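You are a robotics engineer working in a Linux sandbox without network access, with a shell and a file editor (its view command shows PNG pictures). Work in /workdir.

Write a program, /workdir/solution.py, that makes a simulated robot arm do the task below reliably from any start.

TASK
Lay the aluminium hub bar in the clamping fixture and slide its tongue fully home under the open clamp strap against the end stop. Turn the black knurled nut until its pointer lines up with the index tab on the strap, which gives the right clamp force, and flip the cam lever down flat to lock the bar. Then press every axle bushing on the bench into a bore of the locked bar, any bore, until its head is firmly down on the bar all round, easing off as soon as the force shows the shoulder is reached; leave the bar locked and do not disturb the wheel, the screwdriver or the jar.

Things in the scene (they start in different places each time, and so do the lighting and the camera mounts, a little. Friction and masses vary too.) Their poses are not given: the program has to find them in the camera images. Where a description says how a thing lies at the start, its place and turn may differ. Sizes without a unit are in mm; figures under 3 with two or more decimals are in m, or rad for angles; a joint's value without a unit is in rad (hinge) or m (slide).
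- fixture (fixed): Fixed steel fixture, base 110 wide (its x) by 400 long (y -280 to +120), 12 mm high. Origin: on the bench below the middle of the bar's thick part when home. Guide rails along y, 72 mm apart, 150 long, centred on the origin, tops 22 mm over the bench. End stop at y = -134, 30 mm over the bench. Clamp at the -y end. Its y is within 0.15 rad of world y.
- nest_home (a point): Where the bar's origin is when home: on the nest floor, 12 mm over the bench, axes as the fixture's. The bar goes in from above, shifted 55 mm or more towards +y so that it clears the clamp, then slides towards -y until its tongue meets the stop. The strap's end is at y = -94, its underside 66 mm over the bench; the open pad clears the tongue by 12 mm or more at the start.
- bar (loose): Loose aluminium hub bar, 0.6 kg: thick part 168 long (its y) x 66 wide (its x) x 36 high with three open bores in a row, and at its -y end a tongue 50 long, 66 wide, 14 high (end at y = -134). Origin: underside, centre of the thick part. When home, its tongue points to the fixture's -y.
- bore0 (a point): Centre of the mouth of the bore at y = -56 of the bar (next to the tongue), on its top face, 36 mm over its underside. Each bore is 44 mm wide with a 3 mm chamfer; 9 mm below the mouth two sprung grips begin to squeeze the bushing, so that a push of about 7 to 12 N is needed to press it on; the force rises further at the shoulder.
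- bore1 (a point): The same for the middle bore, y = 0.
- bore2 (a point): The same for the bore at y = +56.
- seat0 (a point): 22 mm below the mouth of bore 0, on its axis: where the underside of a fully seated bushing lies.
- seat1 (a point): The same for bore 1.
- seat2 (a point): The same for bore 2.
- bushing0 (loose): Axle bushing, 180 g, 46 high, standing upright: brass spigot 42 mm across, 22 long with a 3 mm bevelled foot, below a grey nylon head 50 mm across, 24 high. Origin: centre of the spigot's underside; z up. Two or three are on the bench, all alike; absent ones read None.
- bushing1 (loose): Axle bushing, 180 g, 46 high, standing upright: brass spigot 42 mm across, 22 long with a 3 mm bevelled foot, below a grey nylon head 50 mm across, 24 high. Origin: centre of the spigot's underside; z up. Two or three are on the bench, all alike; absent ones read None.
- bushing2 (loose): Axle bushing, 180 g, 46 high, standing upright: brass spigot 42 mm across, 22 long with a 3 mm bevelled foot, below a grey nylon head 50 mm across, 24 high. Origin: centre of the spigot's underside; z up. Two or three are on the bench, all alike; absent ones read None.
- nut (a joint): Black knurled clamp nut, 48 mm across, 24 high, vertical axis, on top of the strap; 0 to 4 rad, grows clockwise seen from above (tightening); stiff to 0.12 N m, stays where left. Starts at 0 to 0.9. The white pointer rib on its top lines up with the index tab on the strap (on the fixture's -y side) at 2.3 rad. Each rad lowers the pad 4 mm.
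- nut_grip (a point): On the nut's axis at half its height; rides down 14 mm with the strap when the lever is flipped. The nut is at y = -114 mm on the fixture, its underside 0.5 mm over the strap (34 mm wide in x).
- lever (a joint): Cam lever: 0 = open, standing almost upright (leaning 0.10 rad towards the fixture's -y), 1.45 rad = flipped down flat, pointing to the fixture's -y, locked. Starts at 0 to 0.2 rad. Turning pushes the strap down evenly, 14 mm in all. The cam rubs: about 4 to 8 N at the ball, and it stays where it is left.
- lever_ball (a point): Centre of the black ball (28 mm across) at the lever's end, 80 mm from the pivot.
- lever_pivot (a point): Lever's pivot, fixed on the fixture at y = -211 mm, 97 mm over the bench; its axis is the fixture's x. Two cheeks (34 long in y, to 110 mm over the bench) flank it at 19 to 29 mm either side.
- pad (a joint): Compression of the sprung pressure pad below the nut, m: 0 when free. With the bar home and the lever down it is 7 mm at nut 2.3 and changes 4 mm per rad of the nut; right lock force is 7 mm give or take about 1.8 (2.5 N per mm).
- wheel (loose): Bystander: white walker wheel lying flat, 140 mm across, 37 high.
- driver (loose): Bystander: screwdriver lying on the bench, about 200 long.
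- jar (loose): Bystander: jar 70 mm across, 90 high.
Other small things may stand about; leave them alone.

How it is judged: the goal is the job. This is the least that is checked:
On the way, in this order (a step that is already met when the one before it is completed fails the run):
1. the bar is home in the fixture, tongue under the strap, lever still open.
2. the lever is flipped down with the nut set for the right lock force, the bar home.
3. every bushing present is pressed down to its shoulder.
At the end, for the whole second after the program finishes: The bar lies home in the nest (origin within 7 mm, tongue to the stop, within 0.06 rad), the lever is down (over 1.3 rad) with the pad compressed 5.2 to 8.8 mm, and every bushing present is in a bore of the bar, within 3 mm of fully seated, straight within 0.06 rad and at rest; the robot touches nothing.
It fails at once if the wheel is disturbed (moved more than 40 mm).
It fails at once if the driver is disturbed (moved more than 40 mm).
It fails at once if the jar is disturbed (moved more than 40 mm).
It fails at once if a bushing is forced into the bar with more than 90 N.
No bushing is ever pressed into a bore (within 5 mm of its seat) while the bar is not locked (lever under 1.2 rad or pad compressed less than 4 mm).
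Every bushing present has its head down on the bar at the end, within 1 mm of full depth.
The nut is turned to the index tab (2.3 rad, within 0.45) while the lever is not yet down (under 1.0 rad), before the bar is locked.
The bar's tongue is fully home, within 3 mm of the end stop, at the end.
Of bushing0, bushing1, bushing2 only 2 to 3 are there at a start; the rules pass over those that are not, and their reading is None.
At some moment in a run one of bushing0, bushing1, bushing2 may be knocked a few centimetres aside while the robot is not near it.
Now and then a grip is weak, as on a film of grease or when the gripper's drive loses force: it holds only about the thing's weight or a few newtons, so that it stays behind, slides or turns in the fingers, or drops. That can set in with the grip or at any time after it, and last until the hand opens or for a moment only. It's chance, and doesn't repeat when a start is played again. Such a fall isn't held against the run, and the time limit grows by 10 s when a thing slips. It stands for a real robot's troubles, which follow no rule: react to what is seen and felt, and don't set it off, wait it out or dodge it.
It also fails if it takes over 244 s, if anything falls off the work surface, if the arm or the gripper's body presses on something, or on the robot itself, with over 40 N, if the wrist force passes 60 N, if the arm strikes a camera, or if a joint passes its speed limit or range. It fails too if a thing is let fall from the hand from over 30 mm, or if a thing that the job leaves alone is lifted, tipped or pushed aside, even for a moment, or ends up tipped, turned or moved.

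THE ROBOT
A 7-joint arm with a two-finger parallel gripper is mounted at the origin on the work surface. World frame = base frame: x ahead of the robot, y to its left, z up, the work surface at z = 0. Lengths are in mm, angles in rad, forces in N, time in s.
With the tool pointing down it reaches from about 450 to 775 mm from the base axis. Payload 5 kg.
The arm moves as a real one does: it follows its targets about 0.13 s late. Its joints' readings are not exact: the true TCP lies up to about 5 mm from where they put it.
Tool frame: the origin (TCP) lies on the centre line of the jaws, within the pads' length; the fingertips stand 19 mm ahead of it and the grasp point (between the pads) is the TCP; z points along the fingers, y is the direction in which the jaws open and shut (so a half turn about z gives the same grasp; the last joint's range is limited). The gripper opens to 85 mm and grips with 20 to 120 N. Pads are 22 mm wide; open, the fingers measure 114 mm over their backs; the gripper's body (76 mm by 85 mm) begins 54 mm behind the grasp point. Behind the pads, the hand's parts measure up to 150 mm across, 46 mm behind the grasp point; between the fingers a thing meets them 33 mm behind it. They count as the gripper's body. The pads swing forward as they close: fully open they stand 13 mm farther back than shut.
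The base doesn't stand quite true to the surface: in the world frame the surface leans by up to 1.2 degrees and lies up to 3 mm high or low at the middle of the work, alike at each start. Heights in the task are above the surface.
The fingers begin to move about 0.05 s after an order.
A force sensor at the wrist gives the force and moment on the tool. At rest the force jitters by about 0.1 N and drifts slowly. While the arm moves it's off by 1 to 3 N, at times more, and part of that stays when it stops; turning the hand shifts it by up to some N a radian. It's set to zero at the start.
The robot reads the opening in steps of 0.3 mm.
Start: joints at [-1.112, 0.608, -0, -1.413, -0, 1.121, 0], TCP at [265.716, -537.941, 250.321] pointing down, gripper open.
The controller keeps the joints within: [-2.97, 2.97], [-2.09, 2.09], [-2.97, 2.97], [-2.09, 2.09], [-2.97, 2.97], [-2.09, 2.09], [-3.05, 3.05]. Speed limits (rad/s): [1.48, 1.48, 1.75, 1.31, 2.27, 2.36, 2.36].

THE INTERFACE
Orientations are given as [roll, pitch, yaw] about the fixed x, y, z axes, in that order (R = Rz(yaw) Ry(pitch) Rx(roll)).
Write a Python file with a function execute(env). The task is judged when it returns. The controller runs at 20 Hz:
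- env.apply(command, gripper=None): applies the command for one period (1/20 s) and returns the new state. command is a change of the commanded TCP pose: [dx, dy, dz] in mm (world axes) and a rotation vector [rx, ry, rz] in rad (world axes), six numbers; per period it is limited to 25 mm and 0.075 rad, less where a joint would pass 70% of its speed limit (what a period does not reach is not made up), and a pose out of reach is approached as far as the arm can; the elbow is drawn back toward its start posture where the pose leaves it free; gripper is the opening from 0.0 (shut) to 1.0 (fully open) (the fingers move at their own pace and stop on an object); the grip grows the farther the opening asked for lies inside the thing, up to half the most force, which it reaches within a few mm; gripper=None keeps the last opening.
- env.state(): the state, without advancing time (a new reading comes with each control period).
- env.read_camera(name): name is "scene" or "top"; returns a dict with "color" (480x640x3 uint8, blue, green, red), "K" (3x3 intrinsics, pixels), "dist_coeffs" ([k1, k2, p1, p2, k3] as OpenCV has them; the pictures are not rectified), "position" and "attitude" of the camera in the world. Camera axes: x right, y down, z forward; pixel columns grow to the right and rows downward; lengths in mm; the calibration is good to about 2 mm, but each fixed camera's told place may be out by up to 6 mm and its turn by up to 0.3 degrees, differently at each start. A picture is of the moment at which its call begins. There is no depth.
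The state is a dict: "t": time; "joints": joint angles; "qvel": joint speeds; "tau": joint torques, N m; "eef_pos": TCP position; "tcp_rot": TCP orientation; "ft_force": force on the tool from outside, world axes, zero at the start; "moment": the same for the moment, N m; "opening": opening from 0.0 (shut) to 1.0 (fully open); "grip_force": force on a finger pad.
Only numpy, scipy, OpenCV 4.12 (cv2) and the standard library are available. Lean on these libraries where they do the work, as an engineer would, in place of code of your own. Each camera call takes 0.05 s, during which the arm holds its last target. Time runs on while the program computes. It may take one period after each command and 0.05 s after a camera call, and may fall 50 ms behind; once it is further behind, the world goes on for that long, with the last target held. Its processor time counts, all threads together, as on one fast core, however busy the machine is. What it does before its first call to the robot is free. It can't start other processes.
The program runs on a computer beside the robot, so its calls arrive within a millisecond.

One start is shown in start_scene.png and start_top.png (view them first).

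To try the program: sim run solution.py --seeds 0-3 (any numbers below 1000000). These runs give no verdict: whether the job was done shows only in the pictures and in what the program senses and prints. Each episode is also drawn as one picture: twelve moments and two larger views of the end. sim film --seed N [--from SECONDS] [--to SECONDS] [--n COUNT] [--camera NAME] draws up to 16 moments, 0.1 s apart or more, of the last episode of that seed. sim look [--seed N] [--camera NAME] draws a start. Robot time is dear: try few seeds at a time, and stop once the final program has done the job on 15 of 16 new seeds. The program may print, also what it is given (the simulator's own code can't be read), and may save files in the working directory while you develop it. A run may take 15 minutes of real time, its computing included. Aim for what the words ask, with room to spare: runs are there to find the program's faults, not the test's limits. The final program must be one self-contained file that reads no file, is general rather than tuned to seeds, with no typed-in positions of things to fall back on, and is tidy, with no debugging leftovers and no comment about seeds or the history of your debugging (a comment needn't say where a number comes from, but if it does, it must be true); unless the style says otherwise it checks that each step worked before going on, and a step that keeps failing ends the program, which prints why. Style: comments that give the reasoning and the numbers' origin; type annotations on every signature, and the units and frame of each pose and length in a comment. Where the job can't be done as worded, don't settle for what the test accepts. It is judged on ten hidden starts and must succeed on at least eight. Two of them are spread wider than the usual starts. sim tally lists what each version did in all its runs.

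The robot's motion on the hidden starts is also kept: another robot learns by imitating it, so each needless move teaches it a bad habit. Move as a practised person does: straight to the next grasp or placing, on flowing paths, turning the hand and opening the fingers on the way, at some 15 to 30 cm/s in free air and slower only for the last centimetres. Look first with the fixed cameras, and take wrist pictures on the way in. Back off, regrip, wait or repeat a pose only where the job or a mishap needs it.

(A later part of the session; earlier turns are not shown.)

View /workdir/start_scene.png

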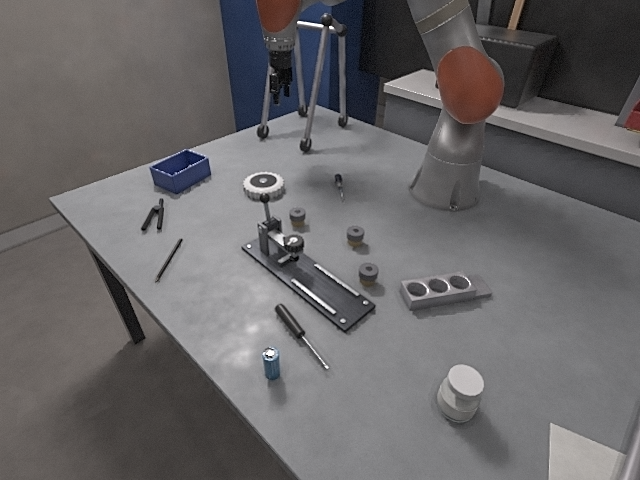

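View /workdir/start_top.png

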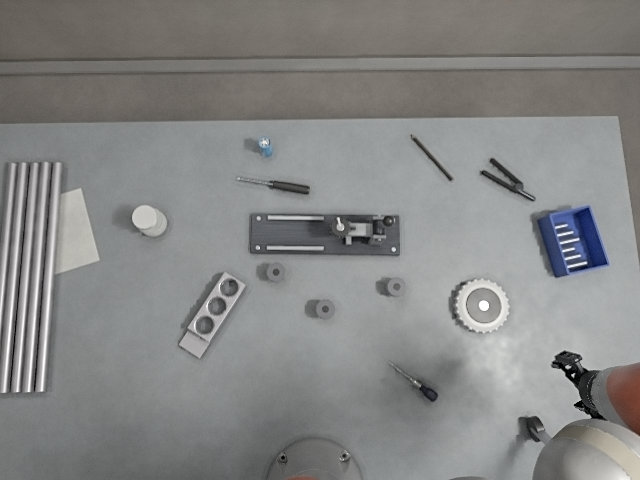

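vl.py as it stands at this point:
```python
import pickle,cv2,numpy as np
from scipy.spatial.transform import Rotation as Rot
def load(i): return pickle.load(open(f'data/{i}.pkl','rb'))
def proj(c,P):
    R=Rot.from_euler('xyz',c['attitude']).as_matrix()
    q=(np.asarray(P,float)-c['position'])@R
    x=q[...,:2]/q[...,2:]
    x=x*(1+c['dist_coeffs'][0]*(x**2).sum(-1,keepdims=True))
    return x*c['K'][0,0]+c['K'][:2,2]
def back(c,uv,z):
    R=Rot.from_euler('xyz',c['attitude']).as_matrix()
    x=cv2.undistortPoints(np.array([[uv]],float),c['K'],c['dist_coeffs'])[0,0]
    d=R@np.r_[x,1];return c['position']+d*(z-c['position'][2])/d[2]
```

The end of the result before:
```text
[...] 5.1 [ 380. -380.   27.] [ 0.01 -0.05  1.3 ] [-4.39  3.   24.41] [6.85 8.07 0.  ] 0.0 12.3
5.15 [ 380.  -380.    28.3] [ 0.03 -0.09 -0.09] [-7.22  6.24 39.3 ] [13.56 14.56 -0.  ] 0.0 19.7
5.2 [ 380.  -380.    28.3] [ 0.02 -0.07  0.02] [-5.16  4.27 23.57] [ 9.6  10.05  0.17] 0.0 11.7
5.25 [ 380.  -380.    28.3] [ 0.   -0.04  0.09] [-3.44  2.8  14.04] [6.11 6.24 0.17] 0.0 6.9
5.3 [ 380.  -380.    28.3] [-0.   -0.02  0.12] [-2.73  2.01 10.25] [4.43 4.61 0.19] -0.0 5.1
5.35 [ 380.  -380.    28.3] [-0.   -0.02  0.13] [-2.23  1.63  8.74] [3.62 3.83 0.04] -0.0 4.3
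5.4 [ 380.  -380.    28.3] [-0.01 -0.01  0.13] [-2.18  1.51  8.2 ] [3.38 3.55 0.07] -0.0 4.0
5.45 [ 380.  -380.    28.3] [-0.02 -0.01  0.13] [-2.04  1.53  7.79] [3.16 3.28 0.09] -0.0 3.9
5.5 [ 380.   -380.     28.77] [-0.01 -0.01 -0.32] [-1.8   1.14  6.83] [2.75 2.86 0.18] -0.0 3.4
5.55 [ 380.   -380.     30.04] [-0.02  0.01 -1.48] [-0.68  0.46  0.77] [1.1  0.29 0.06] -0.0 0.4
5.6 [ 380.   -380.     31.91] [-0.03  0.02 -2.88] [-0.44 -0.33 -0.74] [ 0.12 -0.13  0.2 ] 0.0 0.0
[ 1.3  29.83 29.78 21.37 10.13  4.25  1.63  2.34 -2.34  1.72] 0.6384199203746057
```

```bash
cd /workdir; python3 - <<'E'
from vl import *
D=[load(i) for i in range(16)]
g=np.arange(-220,220,1.);X,Y=np.meshgrid(-g,-g,indexing='ij')
P=np.stack([X,Y,0*X+2],-1)
t=[]
for n in ('top','scene'):
  for d in D[:8]:
    uv=proj(d[n][0],P).astype(np.float32)
    im=cv2.remap(d[n][0]['color'],uv[...,0],uv[...,1],cv2.INTER_CUBIC);cv2.circle(im,(220,220),3,(0,0,255),-1);t.append(im)
cv2.imwrite('pics/z1.png',np.vstack([np.hstack(t[i:i+4]) for i in range(0,16,4)]))
print([int(back(d['top'][0],(320,479),0)[0]) for d in D])
t=[]
for d in D[:4]:
    a,b=proj(d['scene'][0],[0,0,40]).astype(int);t.append(cv2.resize(d['scene'][0]['color'][b-45:b+45,a-45:a+45],None,fx=5,fy=5,interpolation=cv2.INTER_CUBIC))
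for d in D[:4]:
    a,b=proj(d['top'][0],[266,-538,280]).astype(int);a=min(a,595);t.append(cv2.resize(d['top'][0]['color'][b-45:b+45,a-45:a+45],None,fx=5,fy=5,interpolation=cv2.INTER_CUBIC))
cv2.imwrite('pics/z2.png',np.vstack([np.hstack(t[i:i+4]) for i in range(0,8,4)]))
E
```

View /workdir/pics/z1.png

View /workdir/pics/z2.png

```text
[27, 12, 16, -10, 20, 10, 21, 25, 11, 25, -17, 6, 14, 10, -10, -1]
```

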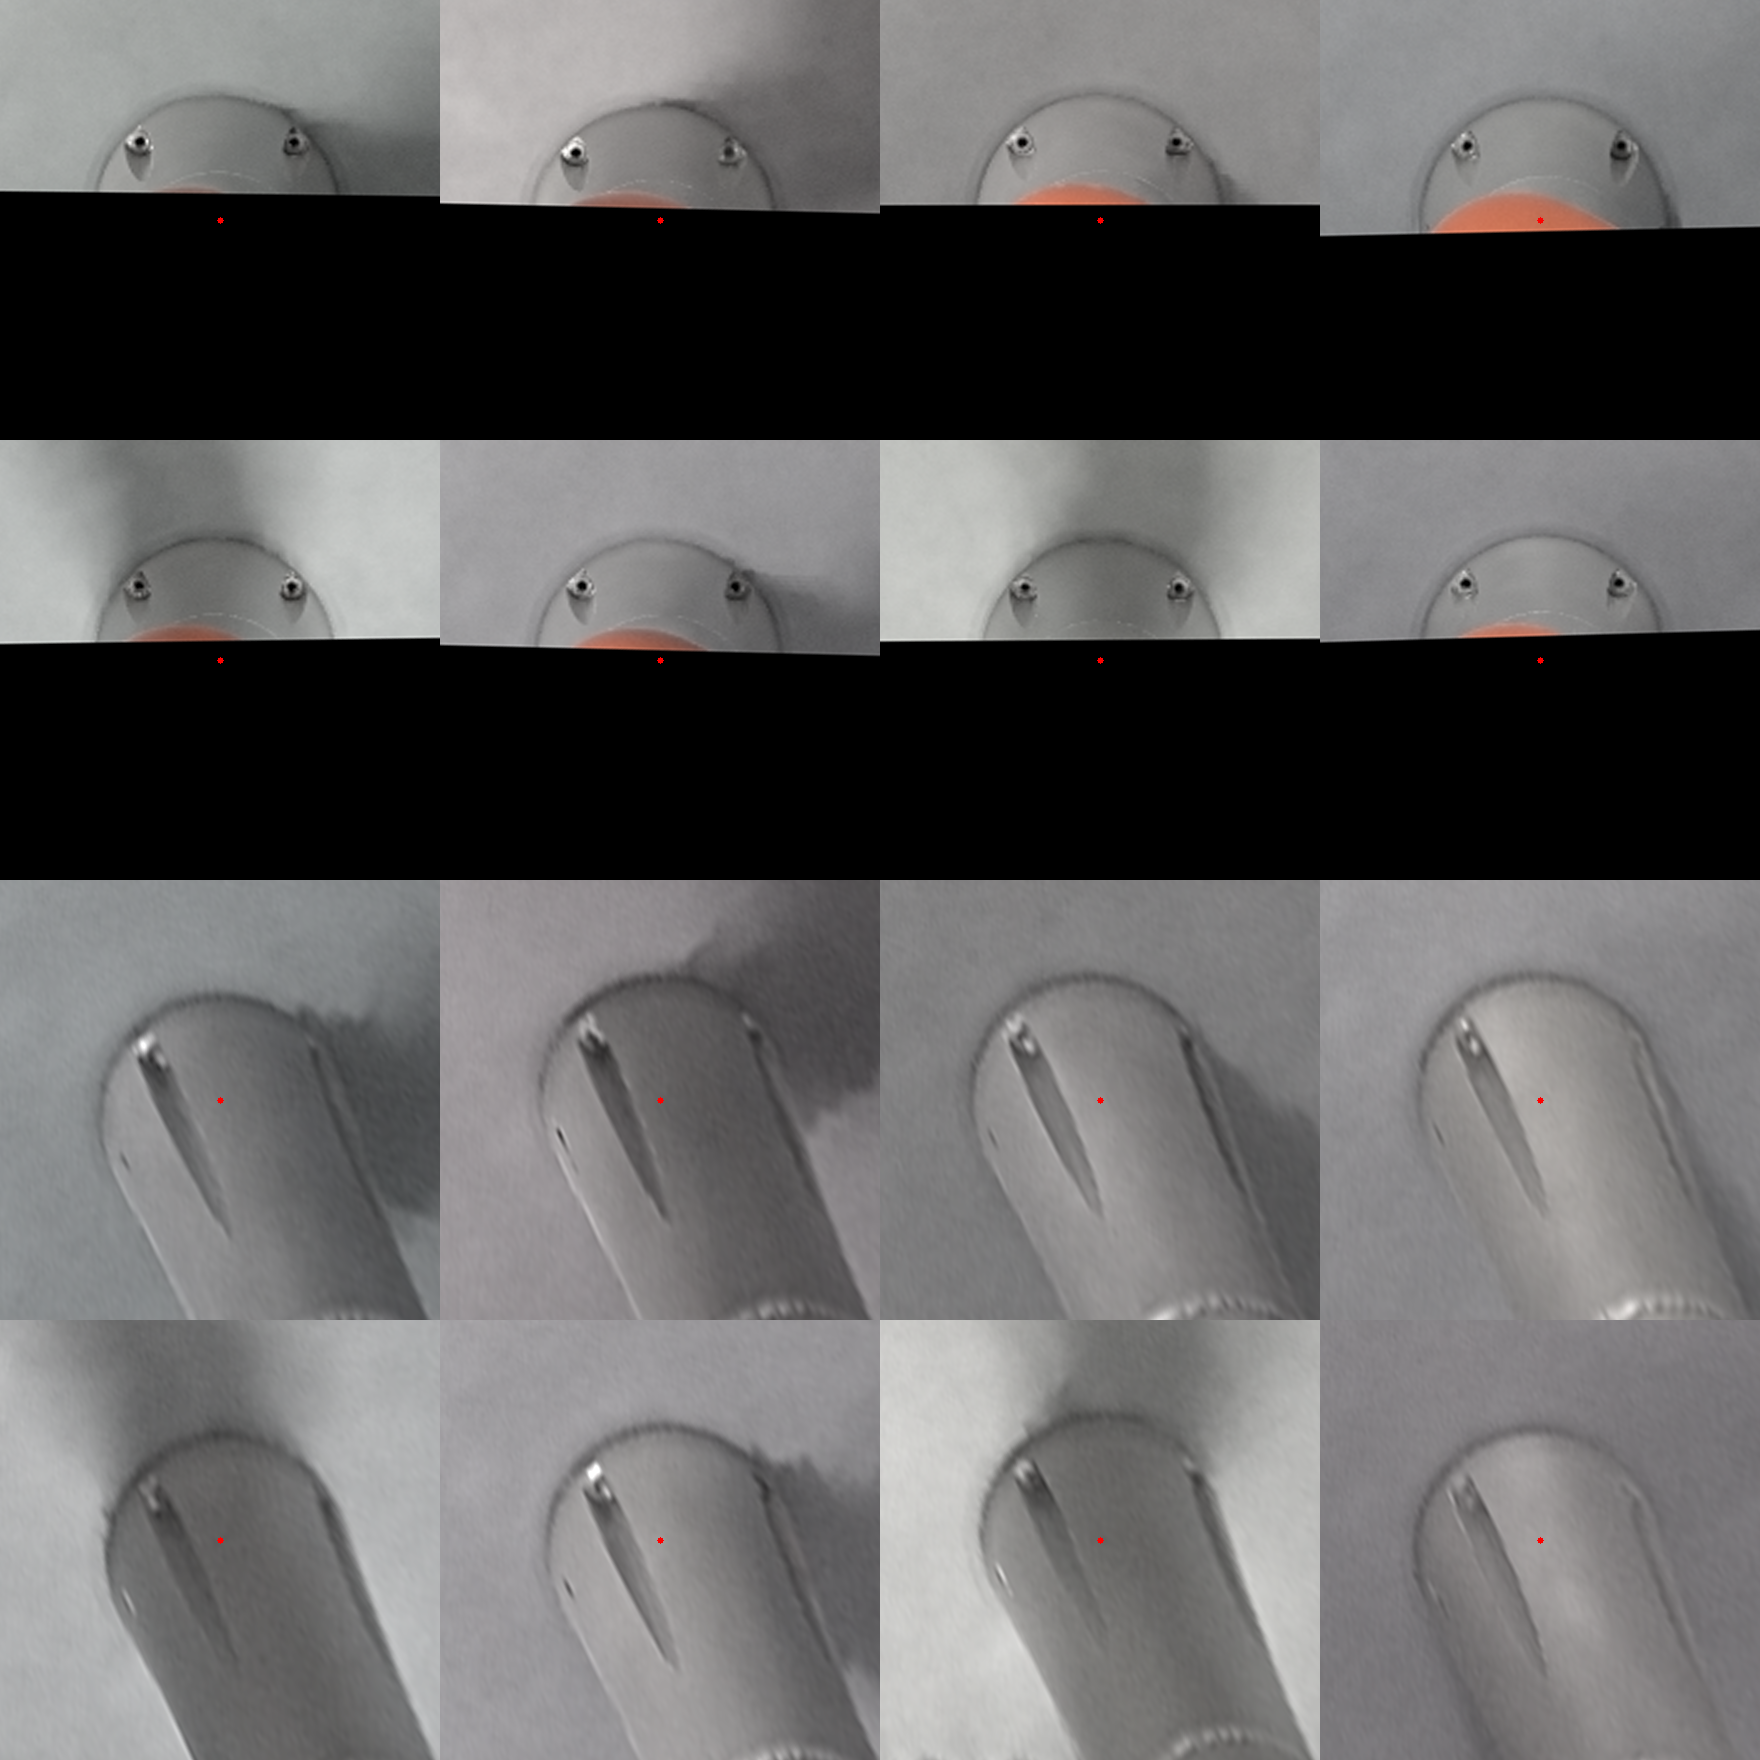

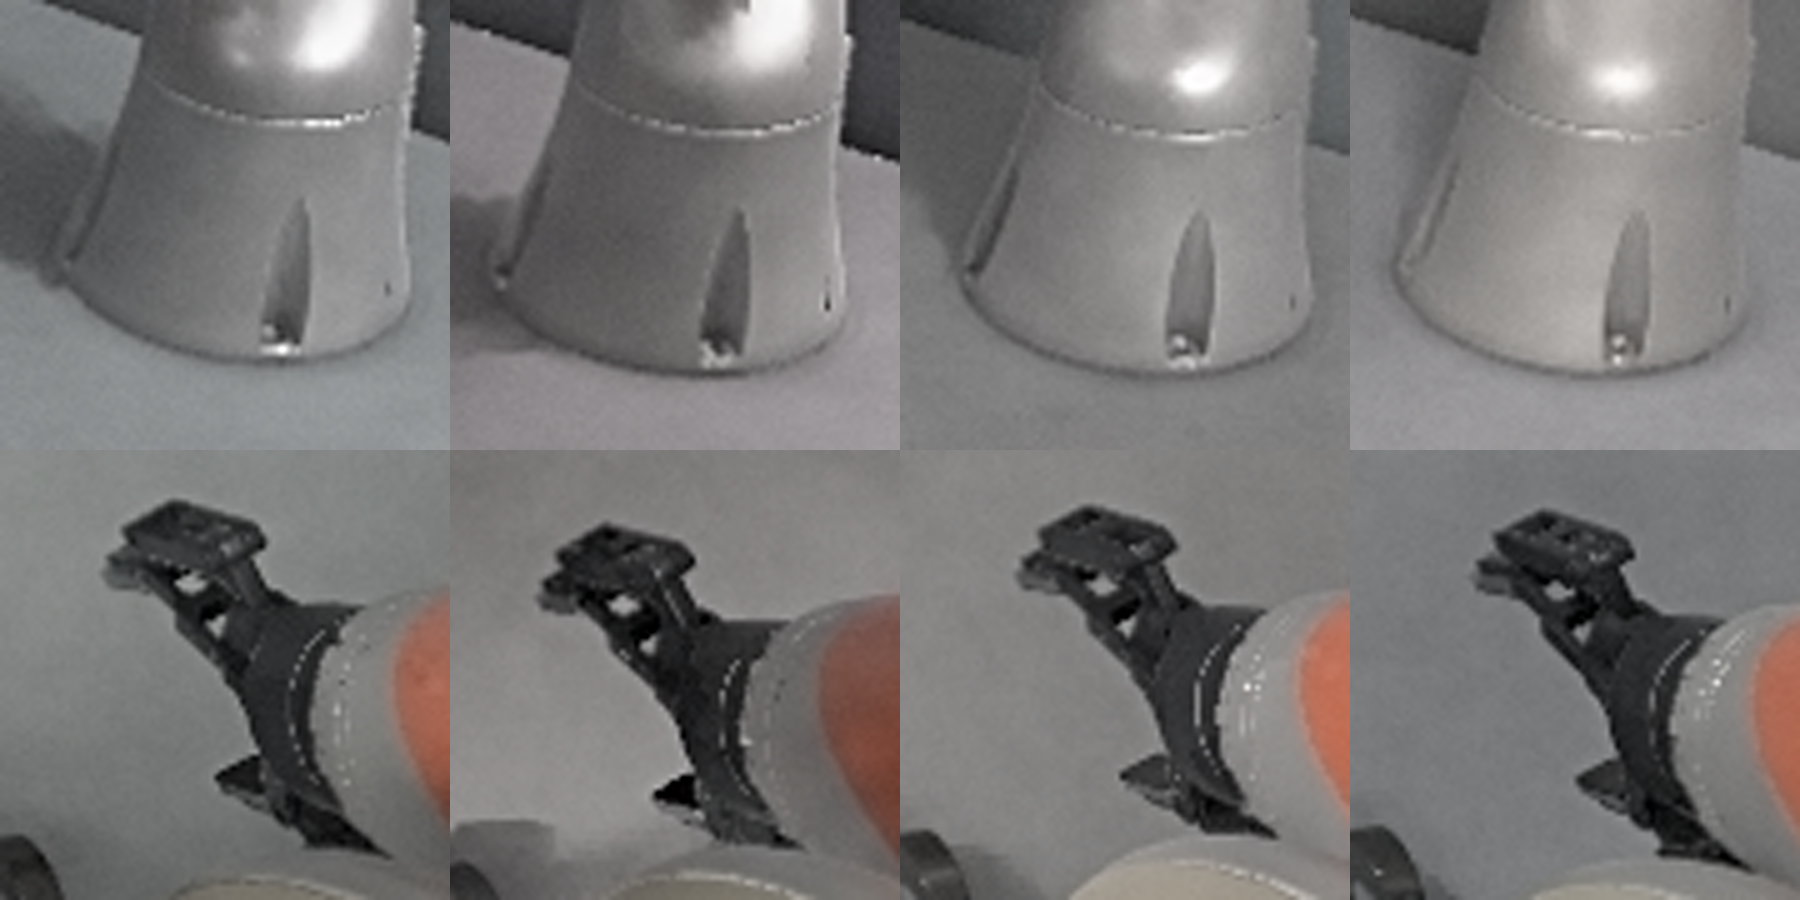

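```bash
cd /workdir; cat > vis.py <<'E'
from __future__ import annotations
from dataclasses import dataclass
import cv2
import numpy as np
from scipy.optimize import least_squares
from scipy.spatial.transform import Rotation
cv2.setNumThreads(1)
Array=np.ndarray
BENCH_TURN = Rotation.from_rotvec([-0.0131, -0.002, 0.0])
BENCH_ORIGIN = np.array([0.0, 0.0, 0.0])
AREA=(200.,900.,-550.,700.)

def place(pose, points):
    pose = np.asarray(pose, float); points=np.asarray(points,float)
    x, y, yaw = (pose[..., i, None] if points.ndim > 1 else pose[..., i] for i in range(3))
    c, s = np.cos(yaw), np.sin(yaw)
    px, py, pz = points[..., 0], points[..., 1], points[..., 2]
    return np.stack([x + c * px - s * py, y + s * px + c * py, pz + 0 * x], -1)

class Camera:
    def __init__(self, shot):
        self.focal, self.centre, self.k1 = shot["K"][0, 0], shot["K"][:2, 2], shot["dist_coeffs"][0]
        self.told_place = BENCH_TURN.inv().apply(shot["position"] - BENCH_ORIGIN)
        self.told_turn = (BENCH_TURN.inv() * Rotation.from_euler("xyz", shot["attitude"])).as_matrix()
        self.correct(np.zeros(6))
        self.load(shot)
    def correct(self, error):
        self.place = self.told_place + error[:3]
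        self.turn = cv2.Rodrigues(np.array(error[3:]))[0] @ self.told_turn
    def load(self, shot):
        self.colour = shot["color"].astype(np.float32)
        self.grey = cv2.cvtColor(self.colour, cv2.COLOR_BGR2GRAY)
    def project(self, points):
        ray = (points - self.place) @ self.turn
        flat = ray[..., :2] / ray[..., 2:]
        return flat * (self.focal * (1 + self.k1 * (flat[...,:1] ** 2+flat[...,1:]**2))) + self.centre
    def sample(self, points, colour=False):
        return cv2.remap(self.colour if colour else self.grey, self.project(points).astype(np.float32), None, cv2.INTER_CUBIC, borderMode=cv2.BORDER_REPLICATE)

def grid(area, step, z):
    x, y = np.meshgrid(np.arange(area[0], area[1]+1e-6, step), np.arange(area[2], area[3]+1e-6, step), indexing="ij")
    return np.stack([x, y, np.full_like(x, z)], -1)

def line(a, b, z, sign, pitch=8.):
    a, b = np.array(a, float), np.array(b, float)
    length = np.linalg.norm(b - a); n = max(1, int(length / pitch))
    along = (b - a) / length
    return np.array([[*(a + (b - a) * (i + 0.5) / n), z, along[1], -along[0], 0, sign] for i in range(n)])
def box(x0, x1, y0, y1, z, sign):
    c = [(x0, y0), (x1, y0), (x1, y1), (x0, y1)]
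    return np.vstack([line(c[i - 1], c[i], z, sign) for i in range(4)])
def circle(x, y, z, radius, sign, n, span=(0,2*np.pi)):
    return np.array([[x + radius * np.cos(a), y + radius * np.sin(a), z, np.cos(a), np.sin(a), 0, sign] for a in np.linspace(*span, n, endpoint=False)])

def fixture_edges(rw=46,sx=40,sy0=102,sy1=-262):
    return np.vstack([box(36, rw, -75, 75, 22, -1), box(-rw, -36, -75, 75, 22, -1)]+[circle(x,y,14,6.5,-1,10) for x in (-sx,sx) for y in (sy0,sy1)])
FIXTURE_EDGES = fixture_edges()
BASE_EDGES= box(-55, 55, -280, 120, 9, 1)
BAR_EDGES = np.vstack([box(-33, 33, -84, 84, 36, 0), line((-33, -88), (-33, -134), 14, 0), line((-33, -134), (33, -134), 14, 0), line((33, -134), (33, -88), 14, 0)] + [circle(0, y, 36, 23.5, 1, 20) for y in (-56, 0, 56)])
DOT_EDGES = circle(0, 0, 46, 8, 1, 16)
BOLT_EDGES = np.vstack([circle(77.8, y, 12, 4.5, 1, 12) for y in (-77.8, 77.8)])
RIM_EDGES = np.vstack([circle(0, 0, 0, 121 + 5 * s, s, 20, (-0.4, 1.3)) for s in (-1, 1)])

def contrast(cam, edges, poses, half=2.0):
    step = cam.sample(place(poses, edges[:, :3] + half * edges[:, 3:6])) - cam.sample(place(poses, edges[:, :3] - half * edges[:, 3:6]))
    step = np.where(edges[:, 6] == 0, np.abs(step), step * edges[:, 6])
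    return (step / (np.abs(step) + 15.0)).mean(-1)
def around(pose, reach, step, turns=(0.0,)):
    d = np.arange(-reach, reach + 1e-6, step)
    return pose + np.stack(np.meshgrid(d, d, turns), -1).reshape(-1, 3)
def best_pose(cams, edges, poses, half=2.0):
    score = np.mean([contrast(c, edges, poses, half) for c in cams], 0)
    return poses[score.argmax()], float(score.max())

@dataclass
class Sighting:
    cam: Camera
    points: Array
    pixels: Array
    normals: Array
    def misfit(self, pose):
        return ((self.cam.project(place(pose, self.points)) - self.pixels) * self.normals).sum(-1)

def sight(cam, edges, pose):
    points = place(pose, edges[:, :3]); across = place([0, 0, pose[2]], edges[:, 3:6])
    offsets = np.arange(-5.0, 5.01, 0.25)
    profile = cam.sample(points[:, None] + offsets[:, None] * across[:, None])
    step = profile[:, 12:] - profile[:, :-12]
    step = np.where(edges[:, 6:] == 0, np.abs(step), step * edges[:, 6:])
    peak, height = step.argmax(1), step.max(1)
    weight = np.where((peak > 0) & (peak < step.shape[1] - 1), np.clip((height-3) / 15, 0, 1), 0)
    found = points + offsets[peak + 6, None] * across
    pixels = cam.project(found)
    tangent = cam.project(found + np.cross([0, 0, 1.0], across)) - pixels
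    normals = tangent[:, ::-1] * [1, -1] / np.linalg.norm(tangent, axis=1, keepdims=True)
    return Sighting(cam, edges[:, :3], pixels, normals * weight[:, None])

def refine(cams, edges, pose):
    for _ in range(2):
        seen = [sight(c, edges, pose) for c in cams]
        start=pose
        pose = least_squares(lambda p: np.concatenate([s.misfit(p) for s in seen]+[0.01*(p-start)]), pose, loss="soft_l1", f_scale=0.3, x_scale=[1, 1, 0.01], max_nfev=8).x
    return pose

def peaks(score, floor, size):
    idx = np.argwhere((score == cv2.dilate(score, np.ones((size, size)))) & (score > floor))
    return idx[np.argsort(-score[tuple(idx.T)])]
def match(image, template):
    a, b = template.shape[0] // 2, template.shape[1] // 2
    return np.pad(cv2.matchTemplate(image, template.astype(np.float32), cv2.TM_CCOEFF_NORMED), ((a, a), (b, b)))

def find_fixture(top):
    plane = grid(AREA, 5.0, 18.0); image = top.sample(plane)
    patch = grid((-100, 100, -220, 220), 5.0, 0.0)
    best = (-1, None)
    for yaw in np.arange(-0.25, 0.26, 0.05):
        x, y, _ = np.moveaxis(place([0, -80, -yaw], patch), -1, 0)
        dark = (abs(x) < 55) & (abs(y + 80) < 200) & ~((abs(abs(x) - 41) < 5) & (abs(y) < 75))
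        score = match(image, 1.0 - dark)
        if score.max() > best[0]:
            c = plane.reshape(-1, 3)[score.argmax()]
            best = (score.max(), np.r_[place([*c[:2], yaw], [0, 80, 0])[:2], yaw])
    e=np.vstack([FIXTURE_EDGES,BASE_EDGES])
    pose, score = best_pose([top], e, around(best[1], 6, 2, np.arange(-0.03, 0.031, 0.01)))
    return refine([top], e, pose), (best[0],score)

def dot_template(step, dot, ring):
    r = np.linalg.norm(grid((-ring, ring, -ring, ring), step, 0.0), axis=-1)
    return np.clip((r - dot) / 4 + 0.5, 0, 1)

def find_bar(top, cams):
    plane = grid(AREA, 3.0, 36.0)
    score = match(top.sample(plane), dot_template(3.0, 23, 27))
    spots = plane[tuple(peaks(score, 0.2, 9)[:15].T)]
    poses = np.array([[x, y, a] for x, y, _ in spots for a in np.arange(0, 2 * np.pi, np.pi / 45)])
    pose, _ = best_pose([top], BAR_EDGES, poses, 3.0)
    fits = [best_pose([top], BAR_EDGES, around(pose + [0, 0, flip], 4.5, 1.5, np.arange(-0.06, 0.061, 0.02))) for flip in (0, np.pi)]
    pose, score = max(fits, key=lambda f: f[1])
    return refine([top], BAR_EDGES, pose), [f[1] for f in fits]

def find_dots(cam, area=AREA, z=46., floor=0.7):
    plane = grid(area, 2.0, z)
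    score = match(cam.sample(plane), dot_template(2.0, 8, 16))
    return [(np.r_[plane[i, j, :2], 0], score[i, j]) for i, j in peaks(score, floor, 15)]

def adjust(top, scene, things):
    cams=(top,scene)
    seen=[]
    for k,(edges,pose,w) in enumerate(things):
        seen.append((k,sight(top,edges,pose),w))
    shift=best_pose([scene],things[0][0],around(things[0][1],24,2))[0]-things[0][1]
    seen.append((0,sight(scene,things[0][0],refine([scene],things[0][0],things[0][1]+shift)),1))
    for cam,edges in ((top,BOLT_EDGES),(scene,RIM_EDGES)):
        pose,score=best_pose([cam],edges,around(np.zeros(3),24,1.5))
        if score>0.15: seen.append((-1,sight(cam,edges,pose),1 if cam is top else .4))
    sigma=np.tile([3,3,3,.0025,.0025,.0025],2)
    x=np.r_[np.zeros(12),np.ravel([t[1] for t in things])]; x0=x.copy()
    def misfit(x):
        top.correct(x[:6]);scene.correct(x[6:12]);poses=np.r_[x[12:],0,0,0].reshape(-1,3)
        r=np.concatenate([s.misfit(poses[k])*w for k,s,w in seen])/0.4
        return np.r_[r/(1+r*r)**.25,x[:12]/sigma,(x[14::3]-x0[14::3])]
    scale=np.r_[sigma,np.tile([3,3,.01],len(things))]
    x=least_squares(misfit,x,x_scale=scale,max_nfev=6).x; misfit(x)
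    for k,(edges,_,w) in list(enumerate(things))[1:]:
        pose,score=best_pose([scene],edges,around(x[12+3*k:15+3*k],4,1))
        if score>0.3: seen.append((k,sight(scene,edges,pose),w))
    r=least_squares(misfit,x,x_scale=scale,max_nfev=6);x=r.x;misfit(x)
    poses=np.r_[x[12:],0,0,0].reshape(-1,3)
    return x,[(k,round(float(s.misfit(poses[k]).std()),2)) for k,s,w in seen],np.sqrt(np.diag(np.linalg.inv(r.jac.T@r.jac)))
E
cat > t1.py <<'E'
from vis import *
import vl,time,pickle
np.set_printoptions(precision=2,suppress=True,linewidth=200)
out=[]
for i in range(16):
    d=vl.load(i);t=time.process_time()
    top,sc=Camera(d['top'][0]),Camera(d['scene'][0])
    f,fs=find_fixture(top);b,bs=find_bar(top,[top]);ds=find_dots(top)
    t1=time.process_time()
    x,res,sd=adjust(top,sc,[(FIXTURE_EDGES,f,1),(BAR_EDGES,b,.5)]+[(DOT_EDGES,p,1) for p,s in ds if s>.88])
    print(i,f,np.array(fs),b,np.array(bs),np.array([s for p,s in ds]),round(t1-t,2),round(time.process_time()-t1,2))
    print('   ',x[:3],x[3:6]*1000,x[6:9],x[9:12]*1000,x[12:15]-f,sd[12:14],[r[1] for r in res])
    out.append((top,sc,x))
print(np.mean([o[2][:12] for o in out],0)*np.tile([1,1,1,1e3,1e3,1e3],2),np.std([o[2][:12] for o in out],0)*np.tile([1,1,1,1e3,1e3,1e3],2))
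pickle.dump(out,open('data/adj.pkl','wb'))
E
OPENBLAS_NUM_THREADS=1 python3 t1.py
```

```text
0 [719.49  41.83  -0.15] [0.8  0.76] [483.22 341.45   4.15] [0.83 0.74] [0.97 0.96] 0.12 0.11
    [-0.87 -0.56  2.51] [-1.72  1.23  0.01] [ 4.61  1.19 -0.58] [-0.75 -5.77  1.08] [-1.71 -3.1   0.  ] [0.69 1.08] [0.33, 0.39, 0.18, 0.33, 0.29, 0.38, 0.22, 0.34, 0.13, 0.2]
1 [519.56 176.06   0.13] [0.68 0.67] [381.67 428.9    1.75] [0.83 0.74] [0.96 0.95] 0.09 0.1
    [ 4.54 -3.44  4.02] [-2.94 -2.85 -0.74] [0.38 2.6  4.58] [ 1.46 -2.08 -0.81] [ 9.1  -7.15  0.  ] [0.62 0.87] [0.33, 0.4, 0.3, 0.22, 0.33, 0.56, 0.27, 0.46, 0.19, 0.16]
2 [618.43 106.62  -0.13] [0.76 0.77] [512.65 325.55   1.38] [0.86 0.75] [0.98 0.97 0.96 0.73 0.73 0.73 0.72] 0.09 0.11
    [-0.39  0.43 -1.53] [-0.83  1.87  0.33] [ 6.37 -0.76  3.92] [-4.49 -0.87  0.4 ] [-2.85 -0.55  0.  ] [0.63 0.96] [0.24, 0.33, 0.1, 0.17, 0.11, 0.35, 0.44, 0.16, 0.34, 0.15, 0.22, 0.17]
3 [634.45 -34.9    0.03] [0.77 0.67] [531.94 296.34   2.92] [0.84 0.75] [0.96 0.96 0.96] 0.09 0.12
    [1.33 1.04 1.79] [ 2.03  0.07 -1.4 ] [ 0.53 -0.13 -1.49] [-1.81  0.26  0.25] [ 1.62  3.13 -0.  ] [0.65 0.99] [0.34, 0.38, 0.22, 0.19, 0.12, 0.28, 0.39, 0.24, 0.55, 0.15, 0.2, 0.15]
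4 [711.29  37.79  -0.13] [0.77 0.72] [462.13 284.09   5.83] [0.8  0.71] [0.96 0.94 0.94] 0.09 0.12
    [ 1.49 -2.15  6.22] [-1.8  -0.48  2.93] [ 2.9   0.73 -3.95] [-1.51 -4.86 -1.86] [ 3.67 -4.37  0.01] [0.77 1.09] [0.38, 0.38, 0.17, 0.18, 0.14, 0.31, 0.55, 0.31, 0.38, 0.23, 0.18, 0.14]
5 [580.13 192.25  -0.07] [0.81 0.81] [389.61 410.03   1.51] [0.85 0.75] [0.98 0.94] 0.09 0.09
    [ 1.79 -0.66  5.87] [-0.4  -0.58  0.71] [ 0.43  1.65 -0.22] [ 1.84 -3.81 -2.14] [ 3.39 -1.08  0.  ] [0.64 0.92] [0.3, 0.35, 0.16, 0.24, 0.36, 0.47, 0.24, 0.37, 0.16, 0.11]
6 [675.96 -25.98  -0.04] [0.7  0.69] [416.24 428.59   1.24] [0.77 0.68] [0.97 0.96 0.95] 0.09 0.11
    [ 2.39 -0.23  3.17] [ 1.   -0.74 -1.  ] [-0.67  2.44 -0.14] [-2.41 -0.9  -1.34] [4.05 0.07 0.  ] [0.69 1.04] [0.32, 0.34, 0.16, 0.2, 0.17, 0.35, 0.56, 0.28, 0.34, 0.11, 0.19, 0.23]
7 [627.75 115.79  -0.08] [0.68 0.72] [500.73 362.19   4.08] [0.82 0.73] [0.96 0.96 0.96] 0.09 0.12
    [-0.45  0.61  3.97] [ 0.57  0.49 -2.27] [ 4.26 -0.54  0.16] [-1.   -3.47  2.78] [ 0.34  0.47 -0.  ] [0.68 0.95] [0.32, 0.3, 0.24, 0.22, 0.28, 0.47, 0.47, 0.18, 0.54, 0.18, 0.14, 0.18]
8 [547.16  81.13   0.08] [0.77 0.8 ] [466.59 313.58   3.08] [0.82 0.74] [0.97 0.96 0.95] 0.09 0.11
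    [ 2.43  1.74 -0.04] [ 1.43 -0.34 -2.49] [-0.78  2.05  1.58] [0.12 0.24 0.31] [ 3.06  2.88 -0.  ] [0.61 0.88] [0.26, 0.28, 0.12, 0.22, 0.26, 0.36, 0.48, 0.25, 0.41, 0.29, 0.19, 0.25]
9 [579.64  97.75   0.08] [0.78 0.81] [408.43 386.39   2.51] [0.85 0.75] [0.98 0.95 0.95 0.73] 0.09 0.12
    [-1.88 -0.76  1.61] [-1.8   2.91  0.3 ] [ 4.17 -0.19  1.74] [-3.42 -1.69  0.76] [-5.31 -3.39  0.  ] [0.61 0.92] [0.27, 0.32, 0.19, 0.31, 0.28, 0.3, 0.53, 0.19, 0.37, 0.09, 0.19, 0.24]
10 [554.44 102.71  -0.11] [0.76 0.7 ] [450.34 305.15   2.21] [0.82 0.73] [0.97 0.96 0.96] 0.08 0.1
    [ 1.55 -1.37  5.5 ] [-1.39 -0.19 -0.17] [ 1.81 -3.71  2.37] [-1.5  -1.31  2.21] [ 2.29 -3.3   0.  ] [0.6 0.9] [0.32, 0.37, 0.16, 0.23, 0.18, 0.35, 0.44, 0.22, 0.48, 0.18, 0.18, 0.18]
11 [568.4  104.63  -0.14] [0.79 0.76] [363.41 283.19   4.51] [0.82 0.73] [0.96 0.96 0.95] 0.09 0.09
    [4.33 0.85 1.17] [ 0.17 -2.35 -1.5 ] [3.29 4.4  1.86] [ 0.11 -2.37 -1.5 ] [ 7.69  0.22 -0.  ] [0.64 0.89] [0.29, 0.28, 0.18, 0.24, 0.23, 0.33, 0.45, 0.37, 0.32, 0.25, 0.21, 0.24]
12 [589.06  87.48  -0.1 ] [0.82 0.78] [532.41 408.1    2.85] [0.85 0.75] [0.97 0.96 0.71] 0.08 0.09
    [ 1.65 -2.31  4.9 ] [-2.61 -0.06 -0.58] [ 2.29 -0.65  2.78] [0.76 0.67 1.28] [ 2.59 -6.9   0.  ] [0.64 0.95] [0.29, 0.4, 0.23, 0.14, 0.32, 0.49, 0.27, 0.44, 0.19, 0.13]
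13 [664.15  75.49  -0.07] [0.75 0.72] [373.19 377.08   2.99] [0.81 0.74] [0.97 0.91] 0.09 0.1
    [-2.15 -1.66 -0.01] [-3.22  3.85 -2.36] [5.64 0.99 2.1 ] [-0.29  0.03  3.05] [-6.98 -6.88 -0.  ] [0.64 1.01] [0.26, 0.37, 0.1, 0.24, 0.4, 0.33, 0.19, 0.45, 0.15, 0.15]
14 [568.52  44.6    0.11] [0.7  0.69] [509.25 287.04   2.56] [0.83 0.73] [0.97 0.97 0.95] 0.09 0.11
    [ 2.32 -0.8   0.87] [-1.57 -1.24  0.03] [2.05 0.39 3.21] [-1.2  -0.86  0.  ] [ 4.34 -3.16 -0.  ] [0.63 0.92] [0.31, 0.4, 0.21, 0.19, 0.16, 0.32, 0.45, 0.17, 0.39, 0.25, 0.16, 0.22]
15 [655.27  -3.01  -0.14] [0.51 0.4 ] [367.84 379.2    0.69] [0.8  0.71] [0.94 0.93] 0.08 0.08
    [ 1.91 -2.4   1.13] [-1.86 -0.19 -5.7 ] [5.43 6.75 3.17] [1.99 3.17 3.51] [  1.98 -11.14   0.  ] [0.82 1.25] [0.39, 0.4, 0.14, 0.12, 0.43, 0.36, 0.17, 0.35]
[ 1.25 -0.73  2.57 -0.93  0.09 -0.87  2.67  1.08  1.32 -0.76 -1.47  0.5 ] [1.88 1.4  2.25 1.53 1.68 1.82 2.21 2.29 2.15 1.76 2.18 1.71]
```

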